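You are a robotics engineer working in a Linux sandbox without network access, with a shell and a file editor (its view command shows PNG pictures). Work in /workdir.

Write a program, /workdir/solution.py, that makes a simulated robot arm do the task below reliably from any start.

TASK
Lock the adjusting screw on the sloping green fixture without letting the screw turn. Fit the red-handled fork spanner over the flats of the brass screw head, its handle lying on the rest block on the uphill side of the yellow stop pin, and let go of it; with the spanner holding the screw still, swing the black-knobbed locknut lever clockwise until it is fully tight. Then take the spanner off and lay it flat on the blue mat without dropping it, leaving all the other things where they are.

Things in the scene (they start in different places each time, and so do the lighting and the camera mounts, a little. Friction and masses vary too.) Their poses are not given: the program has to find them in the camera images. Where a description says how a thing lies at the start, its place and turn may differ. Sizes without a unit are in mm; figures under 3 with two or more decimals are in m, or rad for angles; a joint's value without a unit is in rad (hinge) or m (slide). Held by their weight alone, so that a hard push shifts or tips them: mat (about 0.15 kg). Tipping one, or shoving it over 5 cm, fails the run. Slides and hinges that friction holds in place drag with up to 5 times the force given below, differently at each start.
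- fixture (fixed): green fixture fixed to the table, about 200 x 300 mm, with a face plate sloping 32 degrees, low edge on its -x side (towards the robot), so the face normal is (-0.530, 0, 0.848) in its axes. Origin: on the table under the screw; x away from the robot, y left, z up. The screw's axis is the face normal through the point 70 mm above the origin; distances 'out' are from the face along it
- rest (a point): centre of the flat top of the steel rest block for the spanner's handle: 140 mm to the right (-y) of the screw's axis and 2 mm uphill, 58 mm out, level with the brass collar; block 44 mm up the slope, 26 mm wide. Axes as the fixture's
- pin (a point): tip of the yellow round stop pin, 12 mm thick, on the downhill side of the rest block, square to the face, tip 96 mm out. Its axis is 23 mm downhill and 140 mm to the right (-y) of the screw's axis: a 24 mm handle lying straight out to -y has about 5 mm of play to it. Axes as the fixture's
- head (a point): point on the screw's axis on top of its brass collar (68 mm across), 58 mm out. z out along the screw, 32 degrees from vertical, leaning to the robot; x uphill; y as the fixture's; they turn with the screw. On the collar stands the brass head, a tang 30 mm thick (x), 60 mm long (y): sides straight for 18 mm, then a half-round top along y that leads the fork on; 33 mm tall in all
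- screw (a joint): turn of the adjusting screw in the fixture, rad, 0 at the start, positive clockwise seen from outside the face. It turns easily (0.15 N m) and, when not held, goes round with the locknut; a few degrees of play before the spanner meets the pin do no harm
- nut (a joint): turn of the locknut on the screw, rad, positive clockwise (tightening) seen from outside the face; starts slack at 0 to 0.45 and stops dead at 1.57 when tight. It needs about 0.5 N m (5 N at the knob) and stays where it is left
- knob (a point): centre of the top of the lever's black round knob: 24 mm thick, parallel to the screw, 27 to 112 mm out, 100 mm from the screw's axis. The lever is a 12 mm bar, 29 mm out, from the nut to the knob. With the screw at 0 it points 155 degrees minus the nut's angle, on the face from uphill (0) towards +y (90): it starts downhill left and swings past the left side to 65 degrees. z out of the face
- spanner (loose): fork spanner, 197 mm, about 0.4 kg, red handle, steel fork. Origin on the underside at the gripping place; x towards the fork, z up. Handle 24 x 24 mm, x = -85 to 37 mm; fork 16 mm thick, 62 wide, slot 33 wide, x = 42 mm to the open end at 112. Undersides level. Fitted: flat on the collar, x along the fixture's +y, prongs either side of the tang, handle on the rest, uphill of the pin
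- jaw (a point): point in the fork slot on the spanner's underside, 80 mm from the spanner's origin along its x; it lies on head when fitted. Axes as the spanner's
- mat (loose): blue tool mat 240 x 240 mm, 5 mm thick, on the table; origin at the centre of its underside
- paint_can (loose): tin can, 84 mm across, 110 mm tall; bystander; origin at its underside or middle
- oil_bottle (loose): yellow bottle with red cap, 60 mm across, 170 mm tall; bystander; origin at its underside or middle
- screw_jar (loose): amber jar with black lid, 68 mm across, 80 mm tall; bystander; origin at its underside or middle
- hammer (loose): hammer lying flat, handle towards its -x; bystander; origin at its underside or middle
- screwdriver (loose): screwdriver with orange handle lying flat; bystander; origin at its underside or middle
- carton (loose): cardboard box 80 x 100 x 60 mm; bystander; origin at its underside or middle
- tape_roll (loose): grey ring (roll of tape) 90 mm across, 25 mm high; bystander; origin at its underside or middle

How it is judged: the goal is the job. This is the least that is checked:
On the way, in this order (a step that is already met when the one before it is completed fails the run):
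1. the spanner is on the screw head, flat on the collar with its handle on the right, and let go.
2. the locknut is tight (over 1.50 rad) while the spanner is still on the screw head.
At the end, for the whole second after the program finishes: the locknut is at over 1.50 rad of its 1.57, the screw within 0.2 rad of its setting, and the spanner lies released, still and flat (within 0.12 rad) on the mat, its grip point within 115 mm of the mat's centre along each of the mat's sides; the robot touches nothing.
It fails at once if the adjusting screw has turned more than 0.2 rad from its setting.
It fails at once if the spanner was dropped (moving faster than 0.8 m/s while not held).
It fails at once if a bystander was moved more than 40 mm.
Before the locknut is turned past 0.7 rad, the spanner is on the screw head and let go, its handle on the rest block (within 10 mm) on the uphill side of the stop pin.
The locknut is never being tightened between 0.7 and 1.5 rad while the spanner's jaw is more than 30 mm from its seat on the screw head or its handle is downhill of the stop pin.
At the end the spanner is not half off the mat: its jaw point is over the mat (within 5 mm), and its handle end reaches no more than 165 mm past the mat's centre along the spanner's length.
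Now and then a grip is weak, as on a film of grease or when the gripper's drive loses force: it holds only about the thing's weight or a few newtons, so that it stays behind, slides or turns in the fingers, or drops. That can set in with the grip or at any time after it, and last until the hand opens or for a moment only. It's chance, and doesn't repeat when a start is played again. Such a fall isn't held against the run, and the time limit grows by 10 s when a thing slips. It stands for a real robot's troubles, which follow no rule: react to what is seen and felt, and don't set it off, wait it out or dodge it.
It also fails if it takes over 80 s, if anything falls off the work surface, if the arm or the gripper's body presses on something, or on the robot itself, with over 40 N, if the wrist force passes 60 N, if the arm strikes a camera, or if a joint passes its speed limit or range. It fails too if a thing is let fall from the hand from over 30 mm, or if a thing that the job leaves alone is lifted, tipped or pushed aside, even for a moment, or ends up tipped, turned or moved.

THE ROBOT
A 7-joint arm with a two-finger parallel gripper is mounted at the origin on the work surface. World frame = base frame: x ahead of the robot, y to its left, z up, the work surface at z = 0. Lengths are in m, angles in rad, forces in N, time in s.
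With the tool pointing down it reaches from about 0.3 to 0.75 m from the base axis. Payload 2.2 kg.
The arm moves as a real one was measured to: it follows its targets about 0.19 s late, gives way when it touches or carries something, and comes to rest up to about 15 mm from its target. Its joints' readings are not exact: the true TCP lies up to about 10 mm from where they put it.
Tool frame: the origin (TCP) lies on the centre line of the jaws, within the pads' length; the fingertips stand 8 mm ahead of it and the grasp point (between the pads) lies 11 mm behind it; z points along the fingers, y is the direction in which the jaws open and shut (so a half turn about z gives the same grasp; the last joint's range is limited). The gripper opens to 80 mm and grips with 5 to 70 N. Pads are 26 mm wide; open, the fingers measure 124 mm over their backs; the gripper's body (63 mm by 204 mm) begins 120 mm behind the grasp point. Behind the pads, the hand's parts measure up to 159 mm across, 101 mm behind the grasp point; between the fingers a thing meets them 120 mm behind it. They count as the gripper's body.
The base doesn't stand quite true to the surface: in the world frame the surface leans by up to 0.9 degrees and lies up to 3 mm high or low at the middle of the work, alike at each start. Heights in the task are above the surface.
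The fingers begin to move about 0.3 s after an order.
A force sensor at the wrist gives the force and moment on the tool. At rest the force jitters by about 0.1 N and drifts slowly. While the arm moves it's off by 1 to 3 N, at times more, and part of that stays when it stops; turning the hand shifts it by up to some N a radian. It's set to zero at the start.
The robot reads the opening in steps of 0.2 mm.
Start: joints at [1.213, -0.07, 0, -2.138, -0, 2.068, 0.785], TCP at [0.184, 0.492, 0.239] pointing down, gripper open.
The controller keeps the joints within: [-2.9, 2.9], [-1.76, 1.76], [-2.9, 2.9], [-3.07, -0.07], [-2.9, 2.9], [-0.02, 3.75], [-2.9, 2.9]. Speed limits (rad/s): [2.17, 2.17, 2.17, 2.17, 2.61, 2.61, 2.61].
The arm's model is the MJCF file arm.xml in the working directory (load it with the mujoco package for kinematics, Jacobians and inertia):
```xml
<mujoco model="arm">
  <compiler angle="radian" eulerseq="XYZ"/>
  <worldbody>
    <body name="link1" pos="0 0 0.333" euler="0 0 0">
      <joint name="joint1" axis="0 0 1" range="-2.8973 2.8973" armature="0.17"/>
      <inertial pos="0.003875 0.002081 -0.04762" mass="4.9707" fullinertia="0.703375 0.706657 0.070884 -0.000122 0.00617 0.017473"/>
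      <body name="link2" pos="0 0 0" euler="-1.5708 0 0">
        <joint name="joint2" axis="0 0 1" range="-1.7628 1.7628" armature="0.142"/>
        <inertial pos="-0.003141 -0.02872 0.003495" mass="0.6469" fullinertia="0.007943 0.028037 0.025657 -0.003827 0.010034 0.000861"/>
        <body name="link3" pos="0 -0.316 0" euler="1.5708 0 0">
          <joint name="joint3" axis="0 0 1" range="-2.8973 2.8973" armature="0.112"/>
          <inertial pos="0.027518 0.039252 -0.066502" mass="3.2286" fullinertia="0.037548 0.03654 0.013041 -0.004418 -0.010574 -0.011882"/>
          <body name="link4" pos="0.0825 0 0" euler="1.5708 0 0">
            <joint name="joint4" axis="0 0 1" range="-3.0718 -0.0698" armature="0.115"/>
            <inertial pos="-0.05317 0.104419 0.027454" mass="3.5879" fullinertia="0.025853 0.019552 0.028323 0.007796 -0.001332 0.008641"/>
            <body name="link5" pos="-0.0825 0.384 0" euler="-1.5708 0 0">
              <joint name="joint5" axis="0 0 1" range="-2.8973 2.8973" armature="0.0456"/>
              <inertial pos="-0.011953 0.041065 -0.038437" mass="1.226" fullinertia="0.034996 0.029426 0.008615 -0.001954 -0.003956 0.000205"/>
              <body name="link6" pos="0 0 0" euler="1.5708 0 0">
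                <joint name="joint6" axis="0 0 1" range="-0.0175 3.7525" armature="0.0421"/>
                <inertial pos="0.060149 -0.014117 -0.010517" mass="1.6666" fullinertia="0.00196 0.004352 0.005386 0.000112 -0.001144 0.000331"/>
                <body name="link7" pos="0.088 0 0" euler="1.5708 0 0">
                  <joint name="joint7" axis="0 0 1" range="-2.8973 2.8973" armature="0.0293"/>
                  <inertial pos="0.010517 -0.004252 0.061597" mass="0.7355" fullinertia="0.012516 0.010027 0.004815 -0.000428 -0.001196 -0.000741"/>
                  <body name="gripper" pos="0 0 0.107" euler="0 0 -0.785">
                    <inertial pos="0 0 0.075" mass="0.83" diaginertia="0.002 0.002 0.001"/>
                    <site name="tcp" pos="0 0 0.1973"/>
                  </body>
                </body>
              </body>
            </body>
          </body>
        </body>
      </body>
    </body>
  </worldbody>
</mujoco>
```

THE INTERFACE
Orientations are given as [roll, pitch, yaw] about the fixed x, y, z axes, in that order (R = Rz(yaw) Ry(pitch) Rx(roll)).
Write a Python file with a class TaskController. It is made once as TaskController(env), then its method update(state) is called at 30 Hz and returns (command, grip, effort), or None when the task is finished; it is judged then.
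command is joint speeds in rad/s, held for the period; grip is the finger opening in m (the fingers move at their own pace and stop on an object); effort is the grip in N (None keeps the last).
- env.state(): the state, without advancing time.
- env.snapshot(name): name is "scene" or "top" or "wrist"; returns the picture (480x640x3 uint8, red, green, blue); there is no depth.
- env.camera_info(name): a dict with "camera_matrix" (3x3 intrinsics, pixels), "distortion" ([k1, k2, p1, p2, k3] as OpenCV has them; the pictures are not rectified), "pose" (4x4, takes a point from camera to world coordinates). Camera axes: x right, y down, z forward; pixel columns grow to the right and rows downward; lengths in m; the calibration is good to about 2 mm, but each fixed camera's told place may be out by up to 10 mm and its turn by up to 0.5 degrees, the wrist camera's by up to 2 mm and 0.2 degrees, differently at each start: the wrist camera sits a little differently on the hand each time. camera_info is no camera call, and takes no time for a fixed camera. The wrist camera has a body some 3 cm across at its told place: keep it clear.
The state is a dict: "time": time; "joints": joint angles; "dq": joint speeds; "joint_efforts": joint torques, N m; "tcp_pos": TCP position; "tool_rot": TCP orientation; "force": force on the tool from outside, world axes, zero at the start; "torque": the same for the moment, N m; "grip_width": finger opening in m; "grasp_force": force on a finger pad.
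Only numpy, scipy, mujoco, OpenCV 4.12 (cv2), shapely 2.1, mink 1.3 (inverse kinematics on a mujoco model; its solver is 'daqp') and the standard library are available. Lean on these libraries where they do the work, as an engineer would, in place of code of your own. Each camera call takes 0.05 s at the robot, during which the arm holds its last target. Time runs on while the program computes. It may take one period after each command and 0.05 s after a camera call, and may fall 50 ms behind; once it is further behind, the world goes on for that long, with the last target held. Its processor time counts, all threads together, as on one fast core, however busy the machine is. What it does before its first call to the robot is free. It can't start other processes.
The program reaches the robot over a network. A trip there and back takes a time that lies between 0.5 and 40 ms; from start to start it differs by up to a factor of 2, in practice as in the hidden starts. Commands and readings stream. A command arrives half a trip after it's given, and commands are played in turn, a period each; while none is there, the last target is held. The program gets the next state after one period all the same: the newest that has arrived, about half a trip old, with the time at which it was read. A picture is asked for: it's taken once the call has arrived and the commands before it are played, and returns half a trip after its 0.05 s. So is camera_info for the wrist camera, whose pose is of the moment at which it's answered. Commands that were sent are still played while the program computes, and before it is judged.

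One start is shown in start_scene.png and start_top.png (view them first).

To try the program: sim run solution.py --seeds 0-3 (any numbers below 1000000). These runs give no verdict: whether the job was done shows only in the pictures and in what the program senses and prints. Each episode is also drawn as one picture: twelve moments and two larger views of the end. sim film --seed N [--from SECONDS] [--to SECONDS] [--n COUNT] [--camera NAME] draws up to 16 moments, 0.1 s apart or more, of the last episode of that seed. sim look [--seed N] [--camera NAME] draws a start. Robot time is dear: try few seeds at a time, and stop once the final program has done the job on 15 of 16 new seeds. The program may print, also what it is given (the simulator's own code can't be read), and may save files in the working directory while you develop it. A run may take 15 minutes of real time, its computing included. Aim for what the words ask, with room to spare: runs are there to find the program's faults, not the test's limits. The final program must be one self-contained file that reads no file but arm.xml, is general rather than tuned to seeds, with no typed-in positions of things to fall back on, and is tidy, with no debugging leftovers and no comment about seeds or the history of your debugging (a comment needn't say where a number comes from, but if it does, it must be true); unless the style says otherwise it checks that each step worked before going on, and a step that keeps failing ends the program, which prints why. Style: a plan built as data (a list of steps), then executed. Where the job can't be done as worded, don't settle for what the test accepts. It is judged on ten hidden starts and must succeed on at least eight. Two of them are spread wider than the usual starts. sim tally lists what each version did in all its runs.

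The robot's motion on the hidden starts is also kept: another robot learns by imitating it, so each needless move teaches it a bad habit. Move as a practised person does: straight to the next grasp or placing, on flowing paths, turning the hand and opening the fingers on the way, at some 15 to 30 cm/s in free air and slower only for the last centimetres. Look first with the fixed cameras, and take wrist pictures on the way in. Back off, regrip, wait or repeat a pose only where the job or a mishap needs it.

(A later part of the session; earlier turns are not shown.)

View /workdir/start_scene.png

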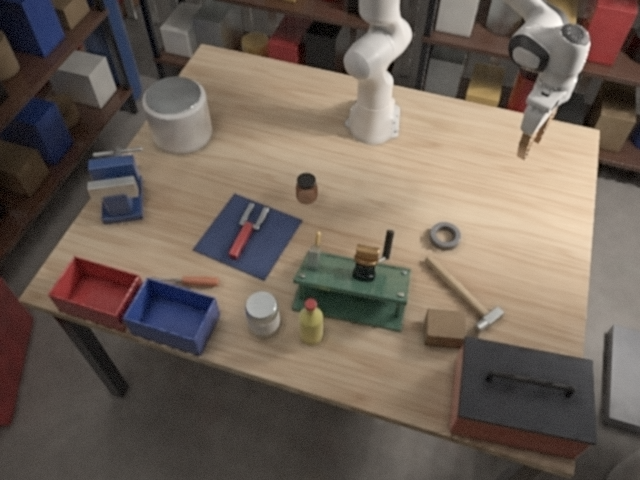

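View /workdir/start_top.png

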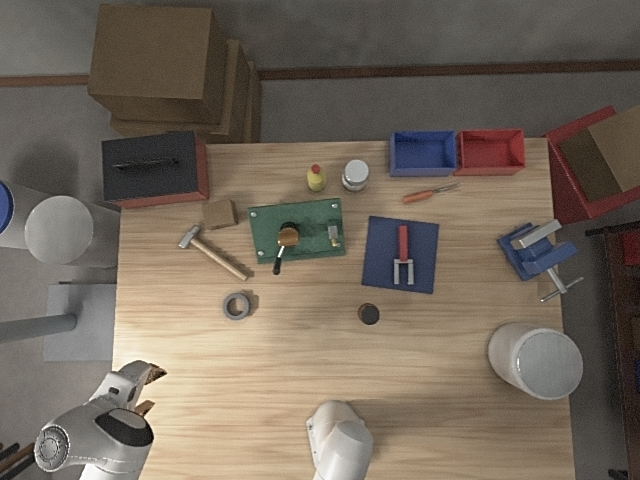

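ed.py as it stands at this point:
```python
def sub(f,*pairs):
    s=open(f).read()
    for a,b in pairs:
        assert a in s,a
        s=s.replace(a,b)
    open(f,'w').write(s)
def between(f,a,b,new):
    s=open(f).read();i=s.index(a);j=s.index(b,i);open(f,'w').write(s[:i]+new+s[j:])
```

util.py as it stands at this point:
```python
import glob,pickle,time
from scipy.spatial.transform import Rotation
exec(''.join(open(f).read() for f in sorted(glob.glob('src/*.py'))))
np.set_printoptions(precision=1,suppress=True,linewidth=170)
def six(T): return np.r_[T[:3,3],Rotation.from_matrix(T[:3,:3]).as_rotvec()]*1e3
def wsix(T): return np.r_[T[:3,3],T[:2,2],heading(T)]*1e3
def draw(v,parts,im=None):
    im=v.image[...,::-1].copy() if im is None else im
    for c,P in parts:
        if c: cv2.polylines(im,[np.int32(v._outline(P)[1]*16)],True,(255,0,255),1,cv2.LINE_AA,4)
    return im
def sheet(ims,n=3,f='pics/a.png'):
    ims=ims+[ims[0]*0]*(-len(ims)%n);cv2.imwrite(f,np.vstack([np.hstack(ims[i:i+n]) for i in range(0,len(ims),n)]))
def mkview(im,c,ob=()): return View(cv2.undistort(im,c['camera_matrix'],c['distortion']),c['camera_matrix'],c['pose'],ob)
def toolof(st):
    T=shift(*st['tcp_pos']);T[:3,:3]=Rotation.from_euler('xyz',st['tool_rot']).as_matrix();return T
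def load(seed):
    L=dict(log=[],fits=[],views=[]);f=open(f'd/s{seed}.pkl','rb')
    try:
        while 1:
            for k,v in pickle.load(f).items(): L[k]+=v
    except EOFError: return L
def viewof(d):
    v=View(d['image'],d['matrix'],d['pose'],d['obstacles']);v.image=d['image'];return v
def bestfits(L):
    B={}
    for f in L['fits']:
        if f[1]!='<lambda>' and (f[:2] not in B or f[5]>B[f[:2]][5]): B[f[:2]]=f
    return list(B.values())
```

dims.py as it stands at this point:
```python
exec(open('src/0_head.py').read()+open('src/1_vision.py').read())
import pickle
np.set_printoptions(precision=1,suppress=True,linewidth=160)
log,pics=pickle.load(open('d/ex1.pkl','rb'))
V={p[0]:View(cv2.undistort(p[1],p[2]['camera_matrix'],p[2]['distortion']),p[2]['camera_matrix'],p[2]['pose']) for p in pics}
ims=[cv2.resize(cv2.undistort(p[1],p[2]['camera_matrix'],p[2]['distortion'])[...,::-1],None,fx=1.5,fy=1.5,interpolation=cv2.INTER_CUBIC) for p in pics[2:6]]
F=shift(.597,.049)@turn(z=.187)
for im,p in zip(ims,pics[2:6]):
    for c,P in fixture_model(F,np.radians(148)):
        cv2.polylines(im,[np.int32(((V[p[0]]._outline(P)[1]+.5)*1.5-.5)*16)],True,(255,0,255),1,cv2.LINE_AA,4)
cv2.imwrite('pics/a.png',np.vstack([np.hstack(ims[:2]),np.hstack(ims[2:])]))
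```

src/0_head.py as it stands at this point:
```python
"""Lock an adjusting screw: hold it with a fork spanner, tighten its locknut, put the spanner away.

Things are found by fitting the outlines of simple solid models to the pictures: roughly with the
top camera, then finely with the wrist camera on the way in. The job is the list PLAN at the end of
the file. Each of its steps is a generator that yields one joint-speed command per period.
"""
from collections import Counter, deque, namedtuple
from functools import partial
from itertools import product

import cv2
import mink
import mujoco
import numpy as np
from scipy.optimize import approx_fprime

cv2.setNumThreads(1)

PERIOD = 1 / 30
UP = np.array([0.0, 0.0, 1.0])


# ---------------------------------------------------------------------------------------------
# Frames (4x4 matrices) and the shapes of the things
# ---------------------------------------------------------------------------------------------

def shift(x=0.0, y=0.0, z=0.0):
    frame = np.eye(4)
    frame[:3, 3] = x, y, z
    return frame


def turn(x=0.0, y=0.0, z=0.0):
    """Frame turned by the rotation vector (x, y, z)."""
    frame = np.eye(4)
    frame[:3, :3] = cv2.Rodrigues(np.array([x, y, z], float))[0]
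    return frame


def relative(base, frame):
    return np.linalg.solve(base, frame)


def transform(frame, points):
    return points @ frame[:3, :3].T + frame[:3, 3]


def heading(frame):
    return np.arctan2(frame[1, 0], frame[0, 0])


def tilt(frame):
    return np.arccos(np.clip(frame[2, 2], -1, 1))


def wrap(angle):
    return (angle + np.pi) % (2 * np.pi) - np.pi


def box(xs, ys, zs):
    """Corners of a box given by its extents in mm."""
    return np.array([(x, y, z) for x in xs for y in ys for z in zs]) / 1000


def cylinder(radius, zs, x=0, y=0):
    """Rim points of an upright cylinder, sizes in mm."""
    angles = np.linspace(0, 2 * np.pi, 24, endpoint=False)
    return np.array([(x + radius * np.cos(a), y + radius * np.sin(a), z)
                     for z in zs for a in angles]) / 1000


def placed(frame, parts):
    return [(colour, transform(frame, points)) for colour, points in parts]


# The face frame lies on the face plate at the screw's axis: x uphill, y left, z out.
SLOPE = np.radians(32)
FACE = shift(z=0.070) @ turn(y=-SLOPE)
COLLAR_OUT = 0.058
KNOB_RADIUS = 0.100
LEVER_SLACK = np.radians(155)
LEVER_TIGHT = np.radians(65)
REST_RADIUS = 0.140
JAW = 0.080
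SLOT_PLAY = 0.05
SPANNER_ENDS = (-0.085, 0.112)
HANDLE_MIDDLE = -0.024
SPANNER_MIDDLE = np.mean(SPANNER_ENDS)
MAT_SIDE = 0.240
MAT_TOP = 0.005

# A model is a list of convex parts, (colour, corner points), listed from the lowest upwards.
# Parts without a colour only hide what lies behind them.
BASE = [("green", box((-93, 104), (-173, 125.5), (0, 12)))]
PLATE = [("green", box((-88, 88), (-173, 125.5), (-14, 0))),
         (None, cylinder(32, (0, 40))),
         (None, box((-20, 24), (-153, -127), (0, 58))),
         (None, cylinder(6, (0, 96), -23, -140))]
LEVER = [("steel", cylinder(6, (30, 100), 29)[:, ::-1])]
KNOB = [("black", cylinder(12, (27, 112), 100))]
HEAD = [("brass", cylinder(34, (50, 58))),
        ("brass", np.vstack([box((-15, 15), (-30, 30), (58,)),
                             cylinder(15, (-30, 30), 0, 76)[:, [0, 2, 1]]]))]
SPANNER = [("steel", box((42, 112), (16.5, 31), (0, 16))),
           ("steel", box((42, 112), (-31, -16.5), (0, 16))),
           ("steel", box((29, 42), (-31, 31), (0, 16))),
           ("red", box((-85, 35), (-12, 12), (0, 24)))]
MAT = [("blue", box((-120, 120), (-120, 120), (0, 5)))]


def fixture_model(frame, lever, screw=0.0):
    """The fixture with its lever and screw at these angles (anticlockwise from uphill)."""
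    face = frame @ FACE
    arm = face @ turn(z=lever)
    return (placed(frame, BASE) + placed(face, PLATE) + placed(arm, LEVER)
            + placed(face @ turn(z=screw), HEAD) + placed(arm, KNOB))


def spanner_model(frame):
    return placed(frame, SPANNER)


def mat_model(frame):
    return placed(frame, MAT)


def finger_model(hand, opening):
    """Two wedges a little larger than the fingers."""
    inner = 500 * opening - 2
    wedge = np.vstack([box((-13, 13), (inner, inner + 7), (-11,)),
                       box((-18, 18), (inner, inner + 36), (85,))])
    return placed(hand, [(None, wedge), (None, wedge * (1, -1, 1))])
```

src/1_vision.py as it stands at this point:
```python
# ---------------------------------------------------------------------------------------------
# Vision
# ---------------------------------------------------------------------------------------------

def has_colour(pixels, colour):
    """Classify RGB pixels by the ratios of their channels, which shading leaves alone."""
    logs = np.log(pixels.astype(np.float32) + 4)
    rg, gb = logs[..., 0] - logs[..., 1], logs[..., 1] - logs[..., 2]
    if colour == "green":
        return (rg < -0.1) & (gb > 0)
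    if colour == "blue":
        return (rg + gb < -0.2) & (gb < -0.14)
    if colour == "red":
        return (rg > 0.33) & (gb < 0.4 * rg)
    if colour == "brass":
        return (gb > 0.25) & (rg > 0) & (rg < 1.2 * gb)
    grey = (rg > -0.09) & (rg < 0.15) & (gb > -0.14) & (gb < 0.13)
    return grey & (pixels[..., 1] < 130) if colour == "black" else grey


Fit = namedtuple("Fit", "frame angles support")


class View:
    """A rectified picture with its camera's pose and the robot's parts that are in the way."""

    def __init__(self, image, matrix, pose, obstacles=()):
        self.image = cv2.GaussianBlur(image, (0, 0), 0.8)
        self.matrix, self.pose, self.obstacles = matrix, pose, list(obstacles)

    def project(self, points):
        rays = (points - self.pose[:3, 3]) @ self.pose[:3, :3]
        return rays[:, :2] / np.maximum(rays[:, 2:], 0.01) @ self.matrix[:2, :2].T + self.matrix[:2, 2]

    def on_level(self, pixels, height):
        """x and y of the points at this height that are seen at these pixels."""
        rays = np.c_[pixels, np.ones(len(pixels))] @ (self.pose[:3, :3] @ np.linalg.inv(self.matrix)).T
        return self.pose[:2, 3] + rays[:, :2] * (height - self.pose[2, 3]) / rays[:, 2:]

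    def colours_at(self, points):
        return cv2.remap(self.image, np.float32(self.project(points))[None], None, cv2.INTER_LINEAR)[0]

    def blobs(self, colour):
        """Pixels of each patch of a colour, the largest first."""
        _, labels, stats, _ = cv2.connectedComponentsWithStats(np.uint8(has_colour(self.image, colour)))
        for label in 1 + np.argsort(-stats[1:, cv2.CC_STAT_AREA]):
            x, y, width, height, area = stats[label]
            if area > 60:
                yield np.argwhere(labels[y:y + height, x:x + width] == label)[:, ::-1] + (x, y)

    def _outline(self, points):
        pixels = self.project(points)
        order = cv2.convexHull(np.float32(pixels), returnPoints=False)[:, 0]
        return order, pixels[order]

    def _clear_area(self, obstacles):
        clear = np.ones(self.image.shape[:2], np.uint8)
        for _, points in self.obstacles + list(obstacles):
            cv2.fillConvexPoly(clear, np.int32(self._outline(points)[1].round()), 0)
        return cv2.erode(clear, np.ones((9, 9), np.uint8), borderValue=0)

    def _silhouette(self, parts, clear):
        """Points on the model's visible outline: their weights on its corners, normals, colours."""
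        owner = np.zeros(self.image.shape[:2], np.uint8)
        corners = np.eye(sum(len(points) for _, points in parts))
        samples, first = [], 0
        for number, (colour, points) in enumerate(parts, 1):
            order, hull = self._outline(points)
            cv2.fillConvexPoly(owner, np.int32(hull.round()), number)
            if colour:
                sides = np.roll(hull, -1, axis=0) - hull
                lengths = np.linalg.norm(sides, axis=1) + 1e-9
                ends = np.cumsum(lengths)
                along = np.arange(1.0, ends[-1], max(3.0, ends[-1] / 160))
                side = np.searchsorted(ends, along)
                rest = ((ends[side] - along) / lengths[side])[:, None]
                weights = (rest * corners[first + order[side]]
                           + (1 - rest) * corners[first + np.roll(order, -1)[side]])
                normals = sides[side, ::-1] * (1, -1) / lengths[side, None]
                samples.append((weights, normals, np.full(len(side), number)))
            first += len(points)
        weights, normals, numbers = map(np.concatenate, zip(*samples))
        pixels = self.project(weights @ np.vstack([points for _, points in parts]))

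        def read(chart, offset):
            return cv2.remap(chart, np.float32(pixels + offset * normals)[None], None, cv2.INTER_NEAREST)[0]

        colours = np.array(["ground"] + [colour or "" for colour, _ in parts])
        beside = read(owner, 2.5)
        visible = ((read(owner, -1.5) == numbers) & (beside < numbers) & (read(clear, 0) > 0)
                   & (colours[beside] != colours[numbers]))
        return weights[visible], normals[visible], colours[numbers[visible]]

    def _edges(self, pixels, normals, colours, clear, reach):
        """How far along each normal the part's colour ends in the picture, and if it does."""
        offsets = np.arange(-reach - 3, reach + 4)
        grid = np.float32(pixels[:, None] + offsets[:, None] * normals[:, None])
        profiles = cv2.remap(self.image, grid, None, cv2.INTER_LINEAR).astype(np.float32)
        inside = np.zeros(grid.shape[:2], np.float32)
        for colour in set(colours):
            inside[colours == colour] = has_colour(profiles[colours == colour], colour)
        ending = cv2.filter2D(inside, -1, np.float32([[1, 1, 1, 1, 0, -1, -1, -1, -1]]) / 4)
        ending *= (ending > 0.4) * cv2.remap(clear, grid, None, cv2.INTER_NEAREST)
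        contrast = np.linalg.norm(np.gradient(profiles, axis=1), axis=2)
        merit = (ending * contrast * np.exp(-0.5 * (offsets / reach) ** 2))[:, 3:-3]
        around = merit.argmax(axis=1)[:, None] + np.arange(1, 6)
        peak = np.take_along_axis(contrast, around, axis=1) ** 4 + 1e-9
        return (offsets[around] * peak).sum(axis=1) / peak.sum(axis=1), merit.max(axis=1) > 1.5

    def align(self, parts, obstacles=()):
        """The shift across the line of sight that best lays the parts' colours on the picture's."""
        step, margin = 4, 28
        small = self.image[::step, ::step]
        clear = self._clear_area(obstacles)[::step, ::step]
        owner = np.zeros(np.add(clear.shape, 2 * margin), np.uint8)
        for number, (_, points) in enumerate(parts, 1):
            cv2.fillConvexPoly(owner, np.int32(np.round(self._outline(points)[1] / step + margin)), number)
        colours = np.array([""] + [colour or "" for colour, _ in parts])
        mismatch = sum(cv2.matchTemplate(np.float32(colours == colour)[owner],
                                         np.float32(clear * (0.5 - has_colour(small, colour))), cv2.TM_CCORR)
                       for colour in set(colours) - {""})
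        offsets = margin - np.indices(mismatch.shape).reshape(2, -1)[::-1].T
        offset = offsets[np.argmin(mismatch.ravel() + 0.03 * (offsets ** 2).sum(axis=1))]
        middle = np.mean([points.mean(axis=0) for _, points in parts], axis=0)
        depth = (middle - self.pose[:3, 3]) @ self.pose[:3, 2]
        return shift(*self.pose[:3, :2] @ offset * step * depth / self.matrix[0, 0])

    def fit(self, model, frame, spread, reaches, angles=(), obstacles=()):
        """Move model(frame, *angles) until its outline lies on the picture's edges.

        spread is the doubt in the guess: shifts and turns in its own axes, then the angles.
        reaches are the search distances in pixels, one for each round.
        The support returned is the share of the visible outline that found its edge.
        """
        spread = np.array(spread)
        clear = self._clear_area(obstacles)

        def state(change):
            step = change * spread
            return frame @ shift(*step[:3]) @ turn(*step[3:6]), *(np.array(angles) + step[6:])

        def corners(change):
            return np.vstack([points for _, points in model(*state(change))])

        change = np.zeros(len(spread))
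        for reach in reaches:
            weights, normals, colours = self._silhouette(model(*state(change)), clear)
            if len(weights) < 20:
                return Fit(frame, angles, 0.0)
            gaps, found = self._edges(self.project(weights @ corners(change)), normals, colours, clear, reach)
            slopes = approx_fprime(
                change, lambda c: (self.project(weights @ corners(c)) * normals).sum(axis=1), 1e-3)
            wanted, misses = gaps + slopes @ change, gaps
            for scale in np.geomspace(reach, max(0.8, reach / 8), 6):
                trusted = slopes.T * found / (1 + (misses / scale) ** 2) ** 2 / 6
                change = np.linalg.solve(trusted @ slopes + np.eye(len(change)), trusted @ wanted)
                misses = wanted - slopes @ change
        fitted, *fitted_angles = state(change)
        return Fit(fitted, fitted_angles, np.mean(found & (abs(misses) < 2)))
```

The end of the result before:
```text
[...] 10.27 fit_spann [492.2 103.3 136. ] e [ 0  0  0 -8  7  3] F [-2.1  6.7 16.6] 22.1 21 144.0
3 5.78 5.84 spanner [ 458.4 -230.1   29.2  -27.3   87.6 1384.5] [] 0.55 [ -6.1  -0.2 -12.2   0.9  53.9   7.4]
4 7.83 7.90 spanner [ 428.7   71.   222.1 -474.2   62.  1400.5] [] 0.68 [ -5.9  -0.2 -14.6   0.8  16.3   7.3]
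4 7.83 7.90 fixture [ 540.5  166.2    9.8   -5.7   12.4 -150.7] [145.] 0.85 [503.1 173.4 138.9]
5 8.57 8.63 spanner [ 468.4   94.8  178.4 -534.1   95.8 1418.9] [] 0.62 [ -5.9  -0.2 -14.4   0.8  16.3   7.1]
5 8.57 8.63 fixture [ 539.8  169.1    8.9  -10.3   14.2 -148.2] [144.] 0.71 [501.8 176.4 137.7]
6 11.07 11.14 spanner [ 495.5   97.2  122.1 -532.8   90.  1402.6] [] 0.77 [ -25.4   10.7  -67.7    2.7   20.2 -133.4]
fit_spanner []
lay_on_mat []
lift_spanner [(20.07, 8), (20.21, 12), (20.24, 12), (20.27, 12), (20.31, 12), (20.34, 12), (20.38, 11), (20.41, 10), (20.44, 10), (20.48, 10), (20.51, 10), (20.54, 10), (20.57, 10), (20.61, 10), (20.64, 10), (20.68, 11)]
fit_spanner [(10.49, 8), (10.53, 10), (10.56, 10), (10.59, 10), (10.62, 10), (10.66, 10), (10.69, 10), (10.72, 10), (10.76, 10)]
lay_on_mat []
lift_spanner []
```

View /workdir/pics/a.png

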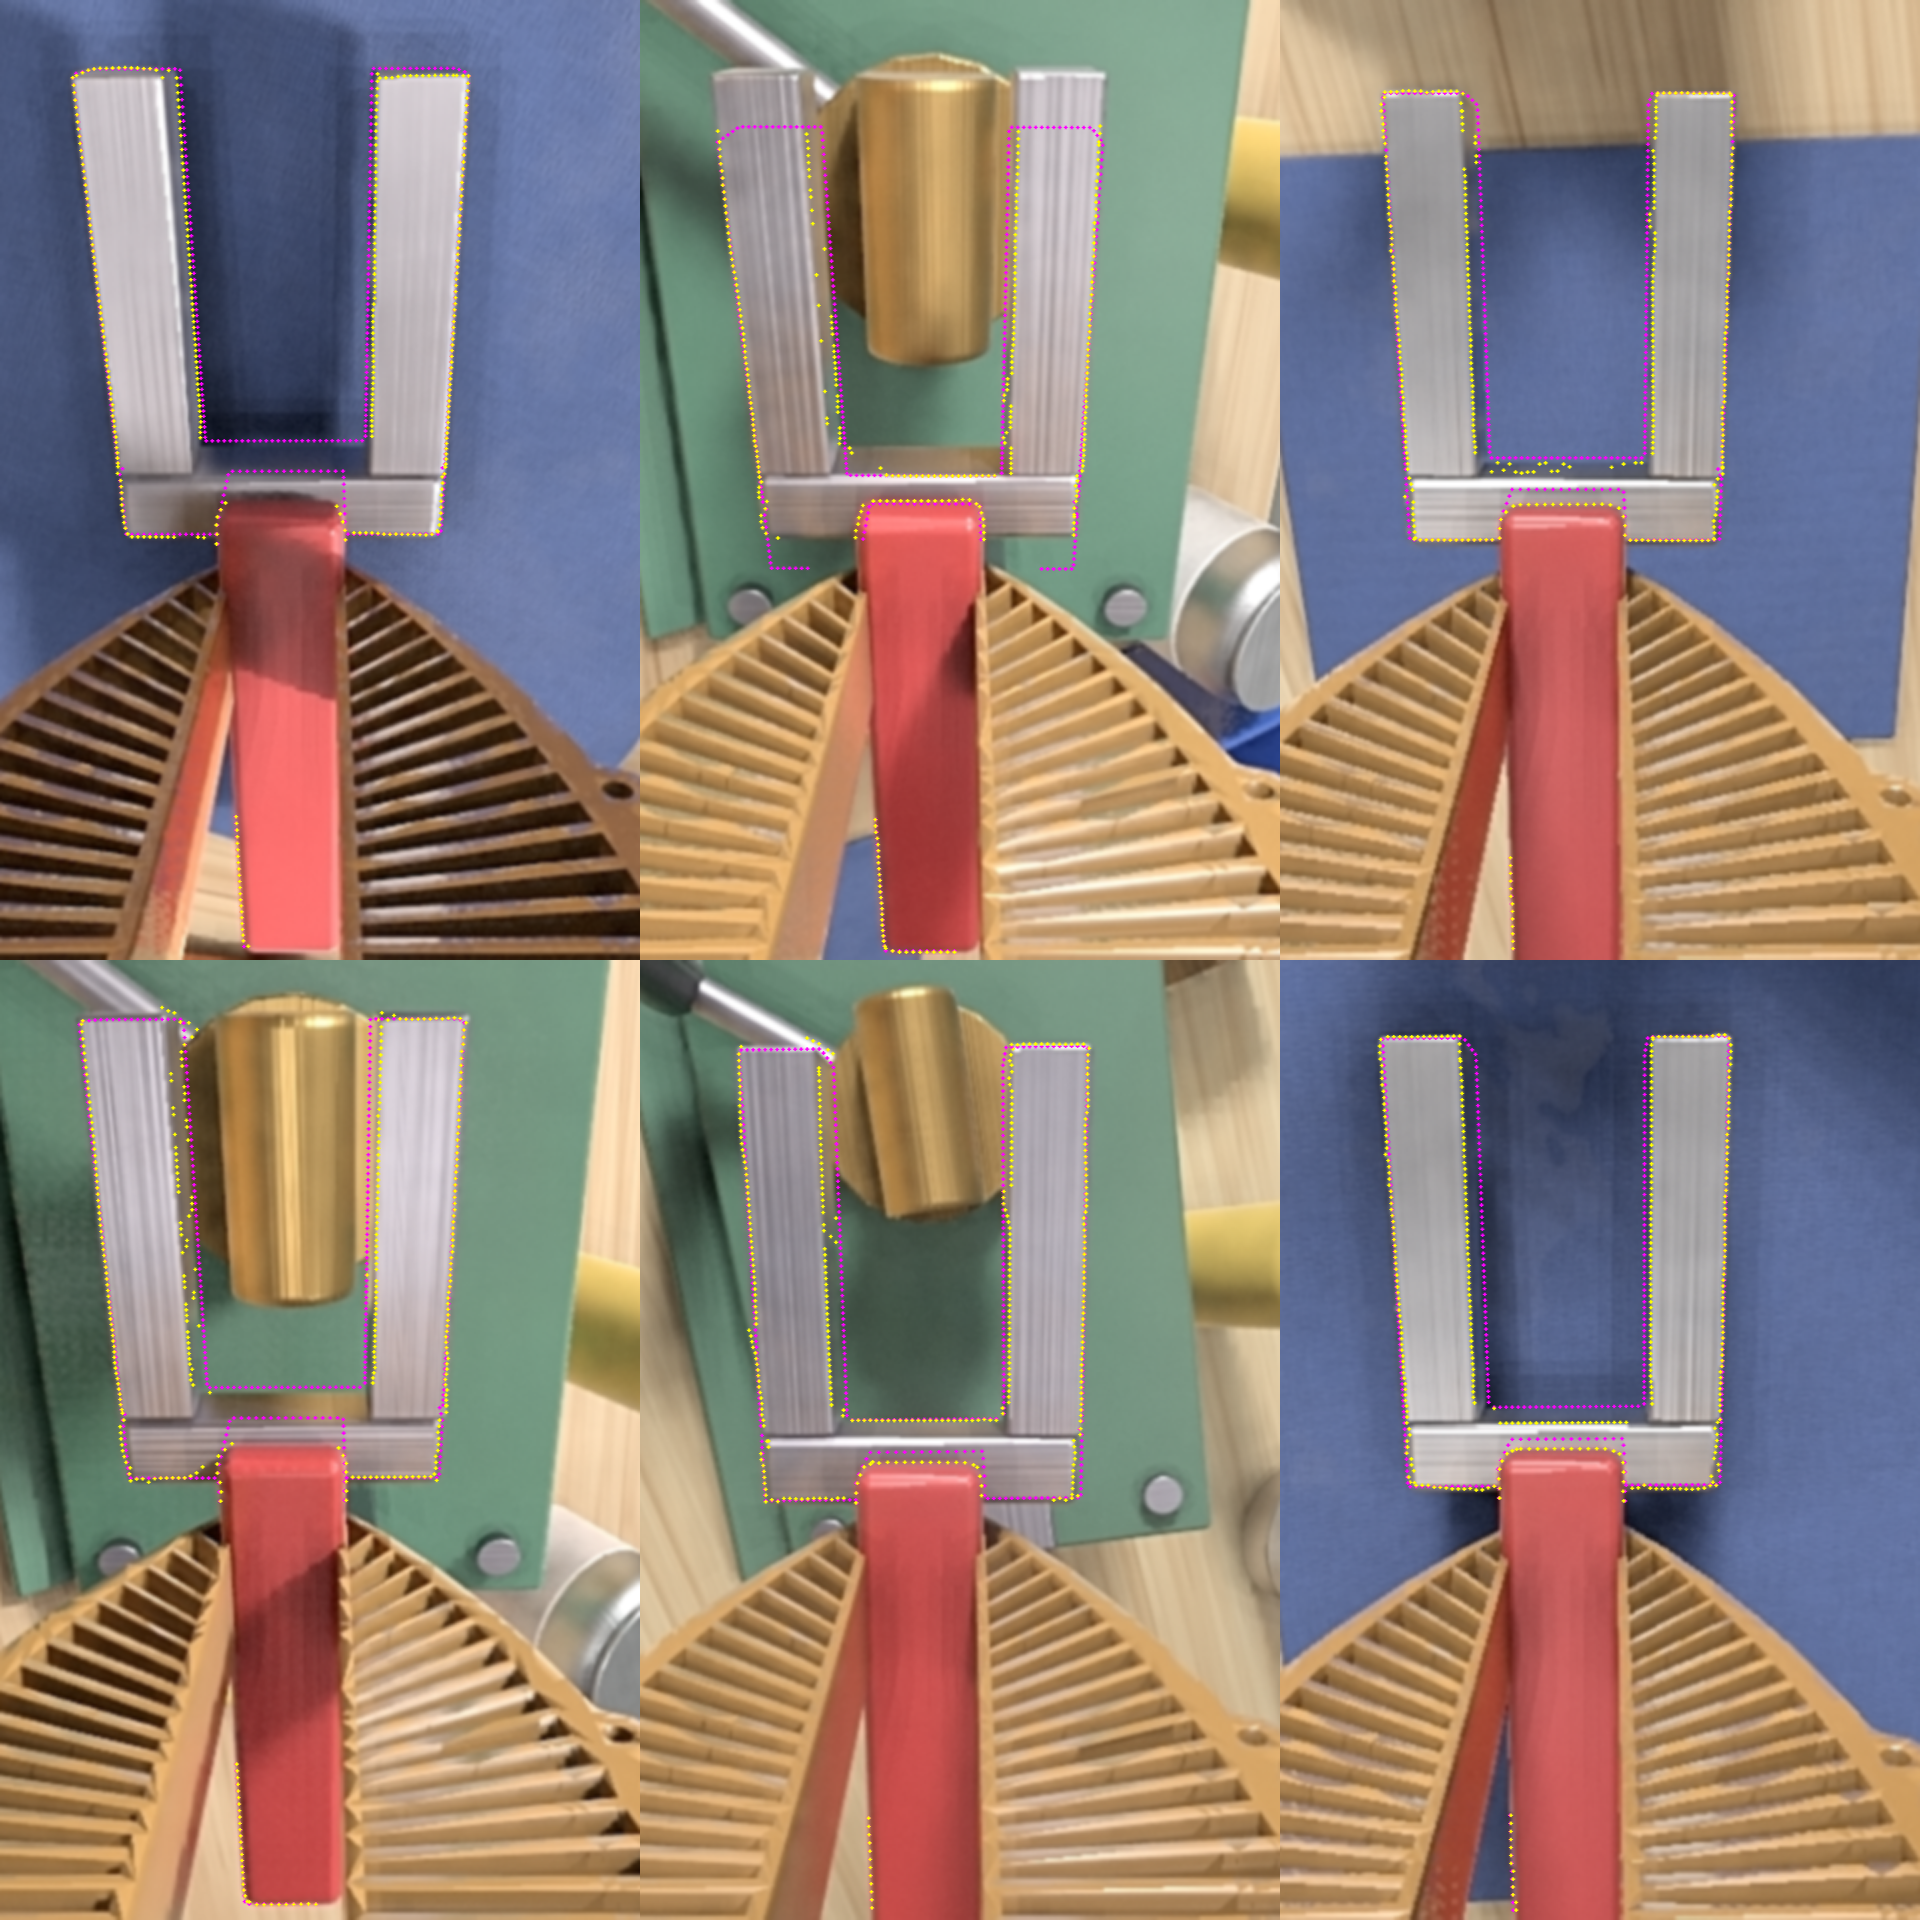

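```bash
cd /workdir; python - <<'E'
from ed import *
between('src/0_head.py','SPANNER = [','MAT = [','''# The fork's sides mirror their surroundings, so only its top faces count as steel.
FORK = [((42, 112), (16.5, 31)), ((42, 112), (-31, -16.5)), ((28, 42), (-31, 31))]
SPANNER = ([(None, box(xs, ys, (0, 15.5))) for xs, ys in FORK]
           + [("steel", box(xs, ys, (15.5,))) for xs, ys in FORK]
           + [("red", np.vstack([box((-85, 28), (-12, 12), (0,)), box((-85, 37), (-12, 12), (16, 24))]))])
''')
sub('src/1_vision.py',('& (colours[beside] != colours[numbers]))','& (colours[beside] != colours[numbers]) & (colours[beside] != ""))'))
E
cat > refit.py <<'E'
from util import *
import sys
for s in sys.argv[1:]:
    L=load(s);print('seed',s);B=bestfits(L);fx={};last=None
    for k,n,g,f,an,su in B:
        if n[0] in'fm': fx[k]=(n,f,an)
    for k,n,g,f,an,su in B:
        if n[0]!='s': continue
        d=L['views'][k];v=viewof(d);H=d['pose']@np.linalg.inv(d['mount'])
        if k==0: r=find_spanner(v);print(' top',r.support.round(2),v.fit(spanner_model,r.frame@shift(-.048)@turn(z=np.pi),ON_TABLE,(4,3)).support.round(2),find_fixture(v).support.round(2));continue
        if d['held']:
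            g=H@last if last is not None else [x for x in L['fits'] if x[0]==k][0][2];r=v.fit(spanner_model,g,IN_FINGERS,CLOSE_REACHES);last=relative(H,r.frame);o=['hand',six(last)]
        else:
            last=None;r=v.fit(spanner_model,v.align(spanner_model(g))@g,LYING_FLAT,CLOSE_REACHES);o=['world',wsix(r.frame)]
        if k in fx:
            n,f,an=fx[k]
            if n[0]=='f':
                q=v.fit(fixture_model,f,SEEN_BEFORE+(.1,),WIDE_REACHES,an,spanner_model(r.frame));f=q.frame@FACE@shift(0,-.08,.058)@turn(z=np.pi/2);o+=[q.support.round(2)]
            else: f=f@shift(z=.005)
            if not d['held']:o+=['rel',six(relative(f,r.frame))]
        print(' ',k,'%.2f %.2f'%(su,r.support),*o)
E
python refit.py 2 3 4 5
```

```text
seed 2
 top 1.0 0.47 0.77
  1 0.80 0.95 world [ 442.4 -229.1    7.8   -2.2   26.8 1370. ] rel [-19.2  64.7  -1.6  -0.1   0.2 -31.6]
  2 0.73 0.97 world [ 442.3 -226.7    8.4   -2.1   28.3 1374.4]
  3 0.55 0.94 hand [ -5.5   0.1 -16.4  -0.  -12.7   1.3]
  4 0.68 0.86 hand [ -5.2   0.1 -17.7  -0.2 -23.3   3.4] 0.85
  5 0.62 0.85 hand [ -5.5   0.  -16.1   0.   -9.3   4.7] 0.71
  6 0.77 0.87 world [ 495.5   97.3  122.  -532.7   90.1 1402.3] 0.68 rel [ -1.5   3.6  -4.9  -2.5   4.7 -30.5]
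  7 0.72 0.89 world [ 496.1   94.1  121.  -532.    86.1 1392.8] 0.68 rel [ -2.3   4.   -6.1  -0.5  -2.8 -39.8]
  8 0.76 0.89 world [ 495.1   95.7  119.8 -531.4   87.7 1391.7]
  9 0.64 0.89 hand [ -8.3   0.1 -13.6   0.4   9.4  -1.4]
  10 0.55 0.83 hand [ -7.9   0.1 -16.5   0.5 -20.4  -2.7]
  11 0.80 0.98 world [ 513.5 -239.8    8.5  -14.8   29.5 1378.5]
seed 3
 top 1.0 0.49 0.84
  1 0.82 0.98 world [  593.   -353.     10.1    -0.3    30.4 -2863.5] rel [  28.3   -8.6    0.4    0.4   -0.1 1978.6]
  2 0.68 0.98 world [  593.8  -350.8    11.4     0.     30.3 -2859. ]
  3 0.66 0.91 hand [  -2.    -0.1  -16.6   -0.  -193.8    2.5]
  4 0.59 0.83 hand [  -2.9    0.1  -16.6   -0.3 -177.2    5.8] 0.84
  5 0.57 0.73 hand [  -2.5    0.1  -17.8   -0.4 -187.5    6. ] 0.93
  6 0.58 0.74 hand [  -1.5    0.2  -17.9   -0.3 -258.8    8.1] 0.73
  7 0.63 0.93 world [ 634.8    1.8  120.7 -544.4   -5.4 1592.7] 0.68 rel [  0.2   2.3  -3.9   2.    1.1 -29.6]
  8 0.73 0.89 world [ 637.    -1.6  123.6 -545.4   -7.9 1588.9] 0.68 rel [  1.9   3.9  -5.4  -3.6  -3.3 -40.5]
  9 0.68 0.91 world [ 637.2    0.6  122.5 -545.2   -6.5 1584.8]
  10 0.61 0.85 hand [ -4.6   0.2 -12.4   0.2  15.5  12.4]
  11 0.62 0.87 hand [ -4.6   0.  -12.2   0.2  13.2   8.9]
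  12 0.84 0.97 world [ 583.5 -397.2   11.6   -0.7   36.1 1596.4]
seed 4
 top 1.0 0.49 0.82
  1 0.86 0.98 world [  425.6  -312.4     8.5    -3.8    29.8 -1313.2] rel [  -6.1  -20.     0.5   -0.5   -0.2 1947.5]
  2 0.76 0.96 world [  426.   -311.1     7.8    -3.7    29.4 -1311.6]
  3 0.54 0.95 hand [ -7.8   0.2 -13.8  -0.  -12.6   1.8]
  4 0.57 0.80 hand [ -7.2   0.2 -13.1  -0.1  11.3   3.8] 0.77
  5 0.63 0.76 hand [ -7.4   0.1 -12.5  -0.3  19.9   5.6] 0.66
  6 0.78 0.89 world [ 586.3  125.3  118.6 -531.7   86.9 1398.9] 0.67 rel [ -0.7   3.4  -4.9  -2.8   5.2 -31.6]
  7 0.76 0.93 world [ 588.2  121.5  118.2 -530.6   82.3 1396.8] 0.77 rel [ -1.6   3.8  -7.    3.2   3.3 -37.7]
  8 0.67 0.91 world [ 587.7  124.3  117.4 -530.2   83.8 1391.3]
  9 0.56 0.85 hand [ -6.1   0.1 -12.4   0.2  28.3  10.9]
  10 0.65 0.81 hand [ -5.6   0.3 -14.5   0.2  -3.9   6.3]
  11 0.82 0.97 world [ 422.1 -352.5    8.6  -11.5   35.5 1407.9]
seed 5
 top 1.0 0.54 0.79
  1 0.76 0.97 world [  441.8  -207.4     8.2     0.6    20.9 -2710.7] rel [  37.9  -23.3    0.3   -0.2    0.1 2172.9]
  2 0.65 0.95 world [  442.   -205.2     8.      0.3    20.8 -2709.2]
  3 0.54 0.92 hand [  -0.1   -0.4  -18.4    0.4 -188.2    1.3]
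  4 0.59 0.79 hand [  -0.5   -0.2  -19.5    0.1 -172.8    4.8] 0.98
  5 0.59 0.75 hand [  -0.5   -0.1  -19.7    0.8 -169.3    2.8] 0.91
  6 0.64 0.78 world [ 627.9  130.9  118.7 -546.4   50.4 1479. ] 0.73 rel [  3.6   2.3  -4.2  -2.6  -9.8 -22.4]
  7 0.64 0.79 world [ 629.5  129.6  119.  -545.    56.1 1466.9] 0.67 rel [  2.6   3.6  -8.    0.9  -6.5 -33.3]
  8 0.57 0.65 world [ 625.6  117.4  104.1 -328.2  309.3 1484. ]
  9 0.38 0.47 world [ 625.4  127.9  123.2 -449.5  221.  1386.7]
  10 0.57 0.64 world [ 625.8  118.6  106.9 -282.7  269.1 1462.4]
  11 0.43 0.62 world [ 624.1  126.1  124.7 -295.4  182.5 1407.7]
  12 0.63 0.77 world [ 626.5  119.1  104.5 -424.2  244.1 1482.9]
  13 0.35 0.47 world [ 625.8  127.4  122.5 -441.9  209.1 1393.6]
  14 0.64 0.68 world [ 626.1  119.2  107.3 -279.4  213.1 1455.2]
  15 0.40 0.52 world [ 625.7  128.5  121.8 -445.3  176.1 1407.4]
```

```bash
cd /workdir; cat > dims3.py <<'E'
from util import *
items=[]
for s in (1,2,3,4,5):
    L=load(s);B={f[:2]:f for f in bestfits(L)}
    for (k,n),f in B.items():
        if n[0]=='f' and k>0 and not L['views'][k]['held']: items.append((viewof(L['views'][k]),f[3],f[4][0],True))
    if s==5:
        for k in (10,11,12): 
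            v=viewof(L['views'][k]);f=B[7,'fixture_model'];items.append((v,f[3],f[4][0],True))
log,pics=pickle.load(open('d/ex1.pkl','rb'))
for n,im,c,st,_ in pics[2:6]:
    v=mkview(im,c,finger_model(toolof(st)@OVER,st['grip_width']));r=v.fit(fixture_model,shift(.607,.022,.003)@turn(z=.183)@turn(-.038,-.005),FIRST_SIGHT+(.1,),WIDE_REACHES,[2.556]);items.append((v,r.frame,r.angles[0],False))
d0=np.array([-93,104,-173,125.5,12, 88,-14, 50,34,12,30]);ds=np.array([5,5,5,5,2,5,2,2,.6,.4,.6]);N=len(d0)
ps=np.array([.01,.01,.01,.012,.012,.03,.05,.004,.004,.04,.05]);M=len(ps)
def model(x,it):
    d=d0+x[:N]*ds;a=x[N:]*ps
    BASE[0]=('green',box(d[0:2],d[2:4],(0,d[4])));PLATE[0]=('green',box((-88,d[5]),d[2:4],(d[6],0)));HEAD[0]=('brass',cylinder(d[8],(d[7],58)));KNOB[0]=('black',cylinder(d[9],(27,112),100))
    HEAD[1]=("brass", np.vstack([box((-15, 15), (-d[10],d[10]), (58,)),cylinder(15, (-d[10],d[10]), 0, 76)[:, [0, 2, 1]]]))
    F=it[1]@shift(*a[:3])@turn(*a[3:6]);P=fixture_model(F,it[2]+a[6],a[10]-.07*it[3])
    return P+spanner_model(F@FACE@shift(0,-.08,.058)@turn(z=np.pi/2)@shift(a[7],.003+a[8])@turn(z=a[9]-.035))*it[3]
X=np.zeros(N+M*len(items))
for reach in (12,8,6,5,4,4):
    J=[];G=[]
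    for i,it in enumerate(items):
        ix=np.r_[:N,N+M*i:N+M*i+M];x=X[ix];v=it[0];clear=v._clear_area([])
        w,no,co=v._silhouette(model(x,it),clear);C=lambda x:v.project(w@np.vstack([p for _,p in model(x,it)]))
        g,f=v._edges(C(x),no,co,clear,reach);j=np.zeros((f.sum(),len(X)));j[:,ix]=approx_fprime(x,lambda x:(C(x)*no).sum(1),1e-3)[f];J.append(j);G.append(g[f]);v.pts=(C(x)+g[:,None]*no)[f];v.P=C(x)
    J=np.vstack(J);G=np.concatenate(G);W=G+J@X;r=G
    for s in np.geomspace(reach,max(1.2,reach/4),6):
        t=J.T/(1+(r/s)**2)**2/3;X=np.linalg.solve(t@J+np.eye(len(X)),t@W);r=W-J@X
    print(d0+X[:N]*ds,np.median(abs(r)))
print(np.sqrt(np.diag(np.linalg.inv(t@J+np.eye(len(X)))))[:N]*ds);print(X[N:].reshape(-1,M)*ps*1e3)
ims=[]
for it in [items[i] for i in (2,5,7,8)]:
    v=it[0];im=cv2.resize(v.image[...,::-1],None,fx=1.5,fy=1.5,interpolation=cv2.INTER_CUBIC)
    for P,c in ((v.P,(255,0,255)),(v.pts,(0,255,255))):
        for p in P: cv2.circle(im,np.int32(((p+.5)*1.5-.5)*16),20,c,-1,cv2.LINE_AA,4)
    ims.append(im)
sheet(ims,2)
E
python dims3.py
```

View /workdir/pics/a.png

```text
[ -93.7  104.8 -174.9  124.3   12.    90.1  -13.6   51.    33.9   11.    30.2] 0.5626004489247061
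[ -93.9  104.9 -175.   124.4   11.9   90.1  -13.8   50.9   33.9   11.1   30.2] 0.502569559370912
[ -94.2  104.6 -174.9  124.3   12.    89.9  -13.7   50.9   33.9   11.2   30.2] 0.4746762516823386
[ -94.2  104.6 -174.8  124.4   12.    89.9  -13.8   50.9   33.9   11.2   30.2] 0.45163768444094876
[ -94.3  104.7 -174.9  124.3   12.    89.9  -13.8   50.6   34.    11.2   30.2] 0.4315987185729222
[ -94.3  104.6 -174.8  124.4   12.    90.   -13.7   50.6   33.9   11.2   30.2] 0.4328016888312037
[0.2 0.6 0.2 0.2 0.8 0.2 0.9 1.2 0.1 0.1 0.1]
[[ -0.2  -0.4  -0.8  -7.2   7.1  15.9  -5.5  -5.1  -0.3  -8.6  13.9]
 [  0.1  -0.4  -0.5   6.5  10.  -23.3  22.5  -5.6  -1.6  16.8   0.4]
 [  2.2  -0.7  -4.7  -4.1   5.7  -2.7  -9.   -1.4   0.6   4.3  18.7]
 [  2.1  -1.3  -6.1  -2.4   9.   -0.2   5.8  -1.1   0.8  -5.9 -39.7]
 [  1.7  -0.1  -3.9   2.9   0.9   2.6   4.2  -1.   -1.2   3.9   0. ]
 [  1.7   1.8  -4.7  -1.4   2.6  -4.2 -15.2  -0.4  -0.1  -3.9  -3.4]
 [  2.3  -1.   -5.   -7.    3.6  -4.8  -8.4  -0.7   0.1   4.2  48.6]
 [  2.2  -1.9  -6.3  -9.1   5.1  -0.1  -4.3  -0.1   0.1  -6.7 -22. ]
 [  1.8   0.7  -4.    0.    4.    6.3  10.6   2.4  -0.5   6.4  -5.7]
 [  1.8   2.2  -5.5  11.2   4.5   3.1 -11.4   2.3  -0.8   4.1 -28.7]
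 [  2.7  -9.4 -10.9  -5.   10.3  -1.3   0.    3.7   0.3   7.2   5.5]
 [  1.8  -0.7  -3.2  16.1   4.    8.1 -12.3   4.   -1.3  -1.2 -10.8]
 [  2.7  -9.5 -11.3  -8.4  13.1  -2.5   0.    3.3   0.7   8.4   3.4]
 [  0.9   1.3   0.6   6.3  -5.5   4.    9.6   0.    0.    0.    0.9]
 [ -1.    1.2  -0.2  11.7   6.2  -8.2  12.6   0.    0.    0.    7.6]
 [ -1.2   1.8   0.2  16.    7.   -1.1   8.9   0.    0.    0.    3.1]
 [ -0.5   1.8  -2.2   9.   -4.9   1.9   0.    0.    0.    0.  -15.3]]
```

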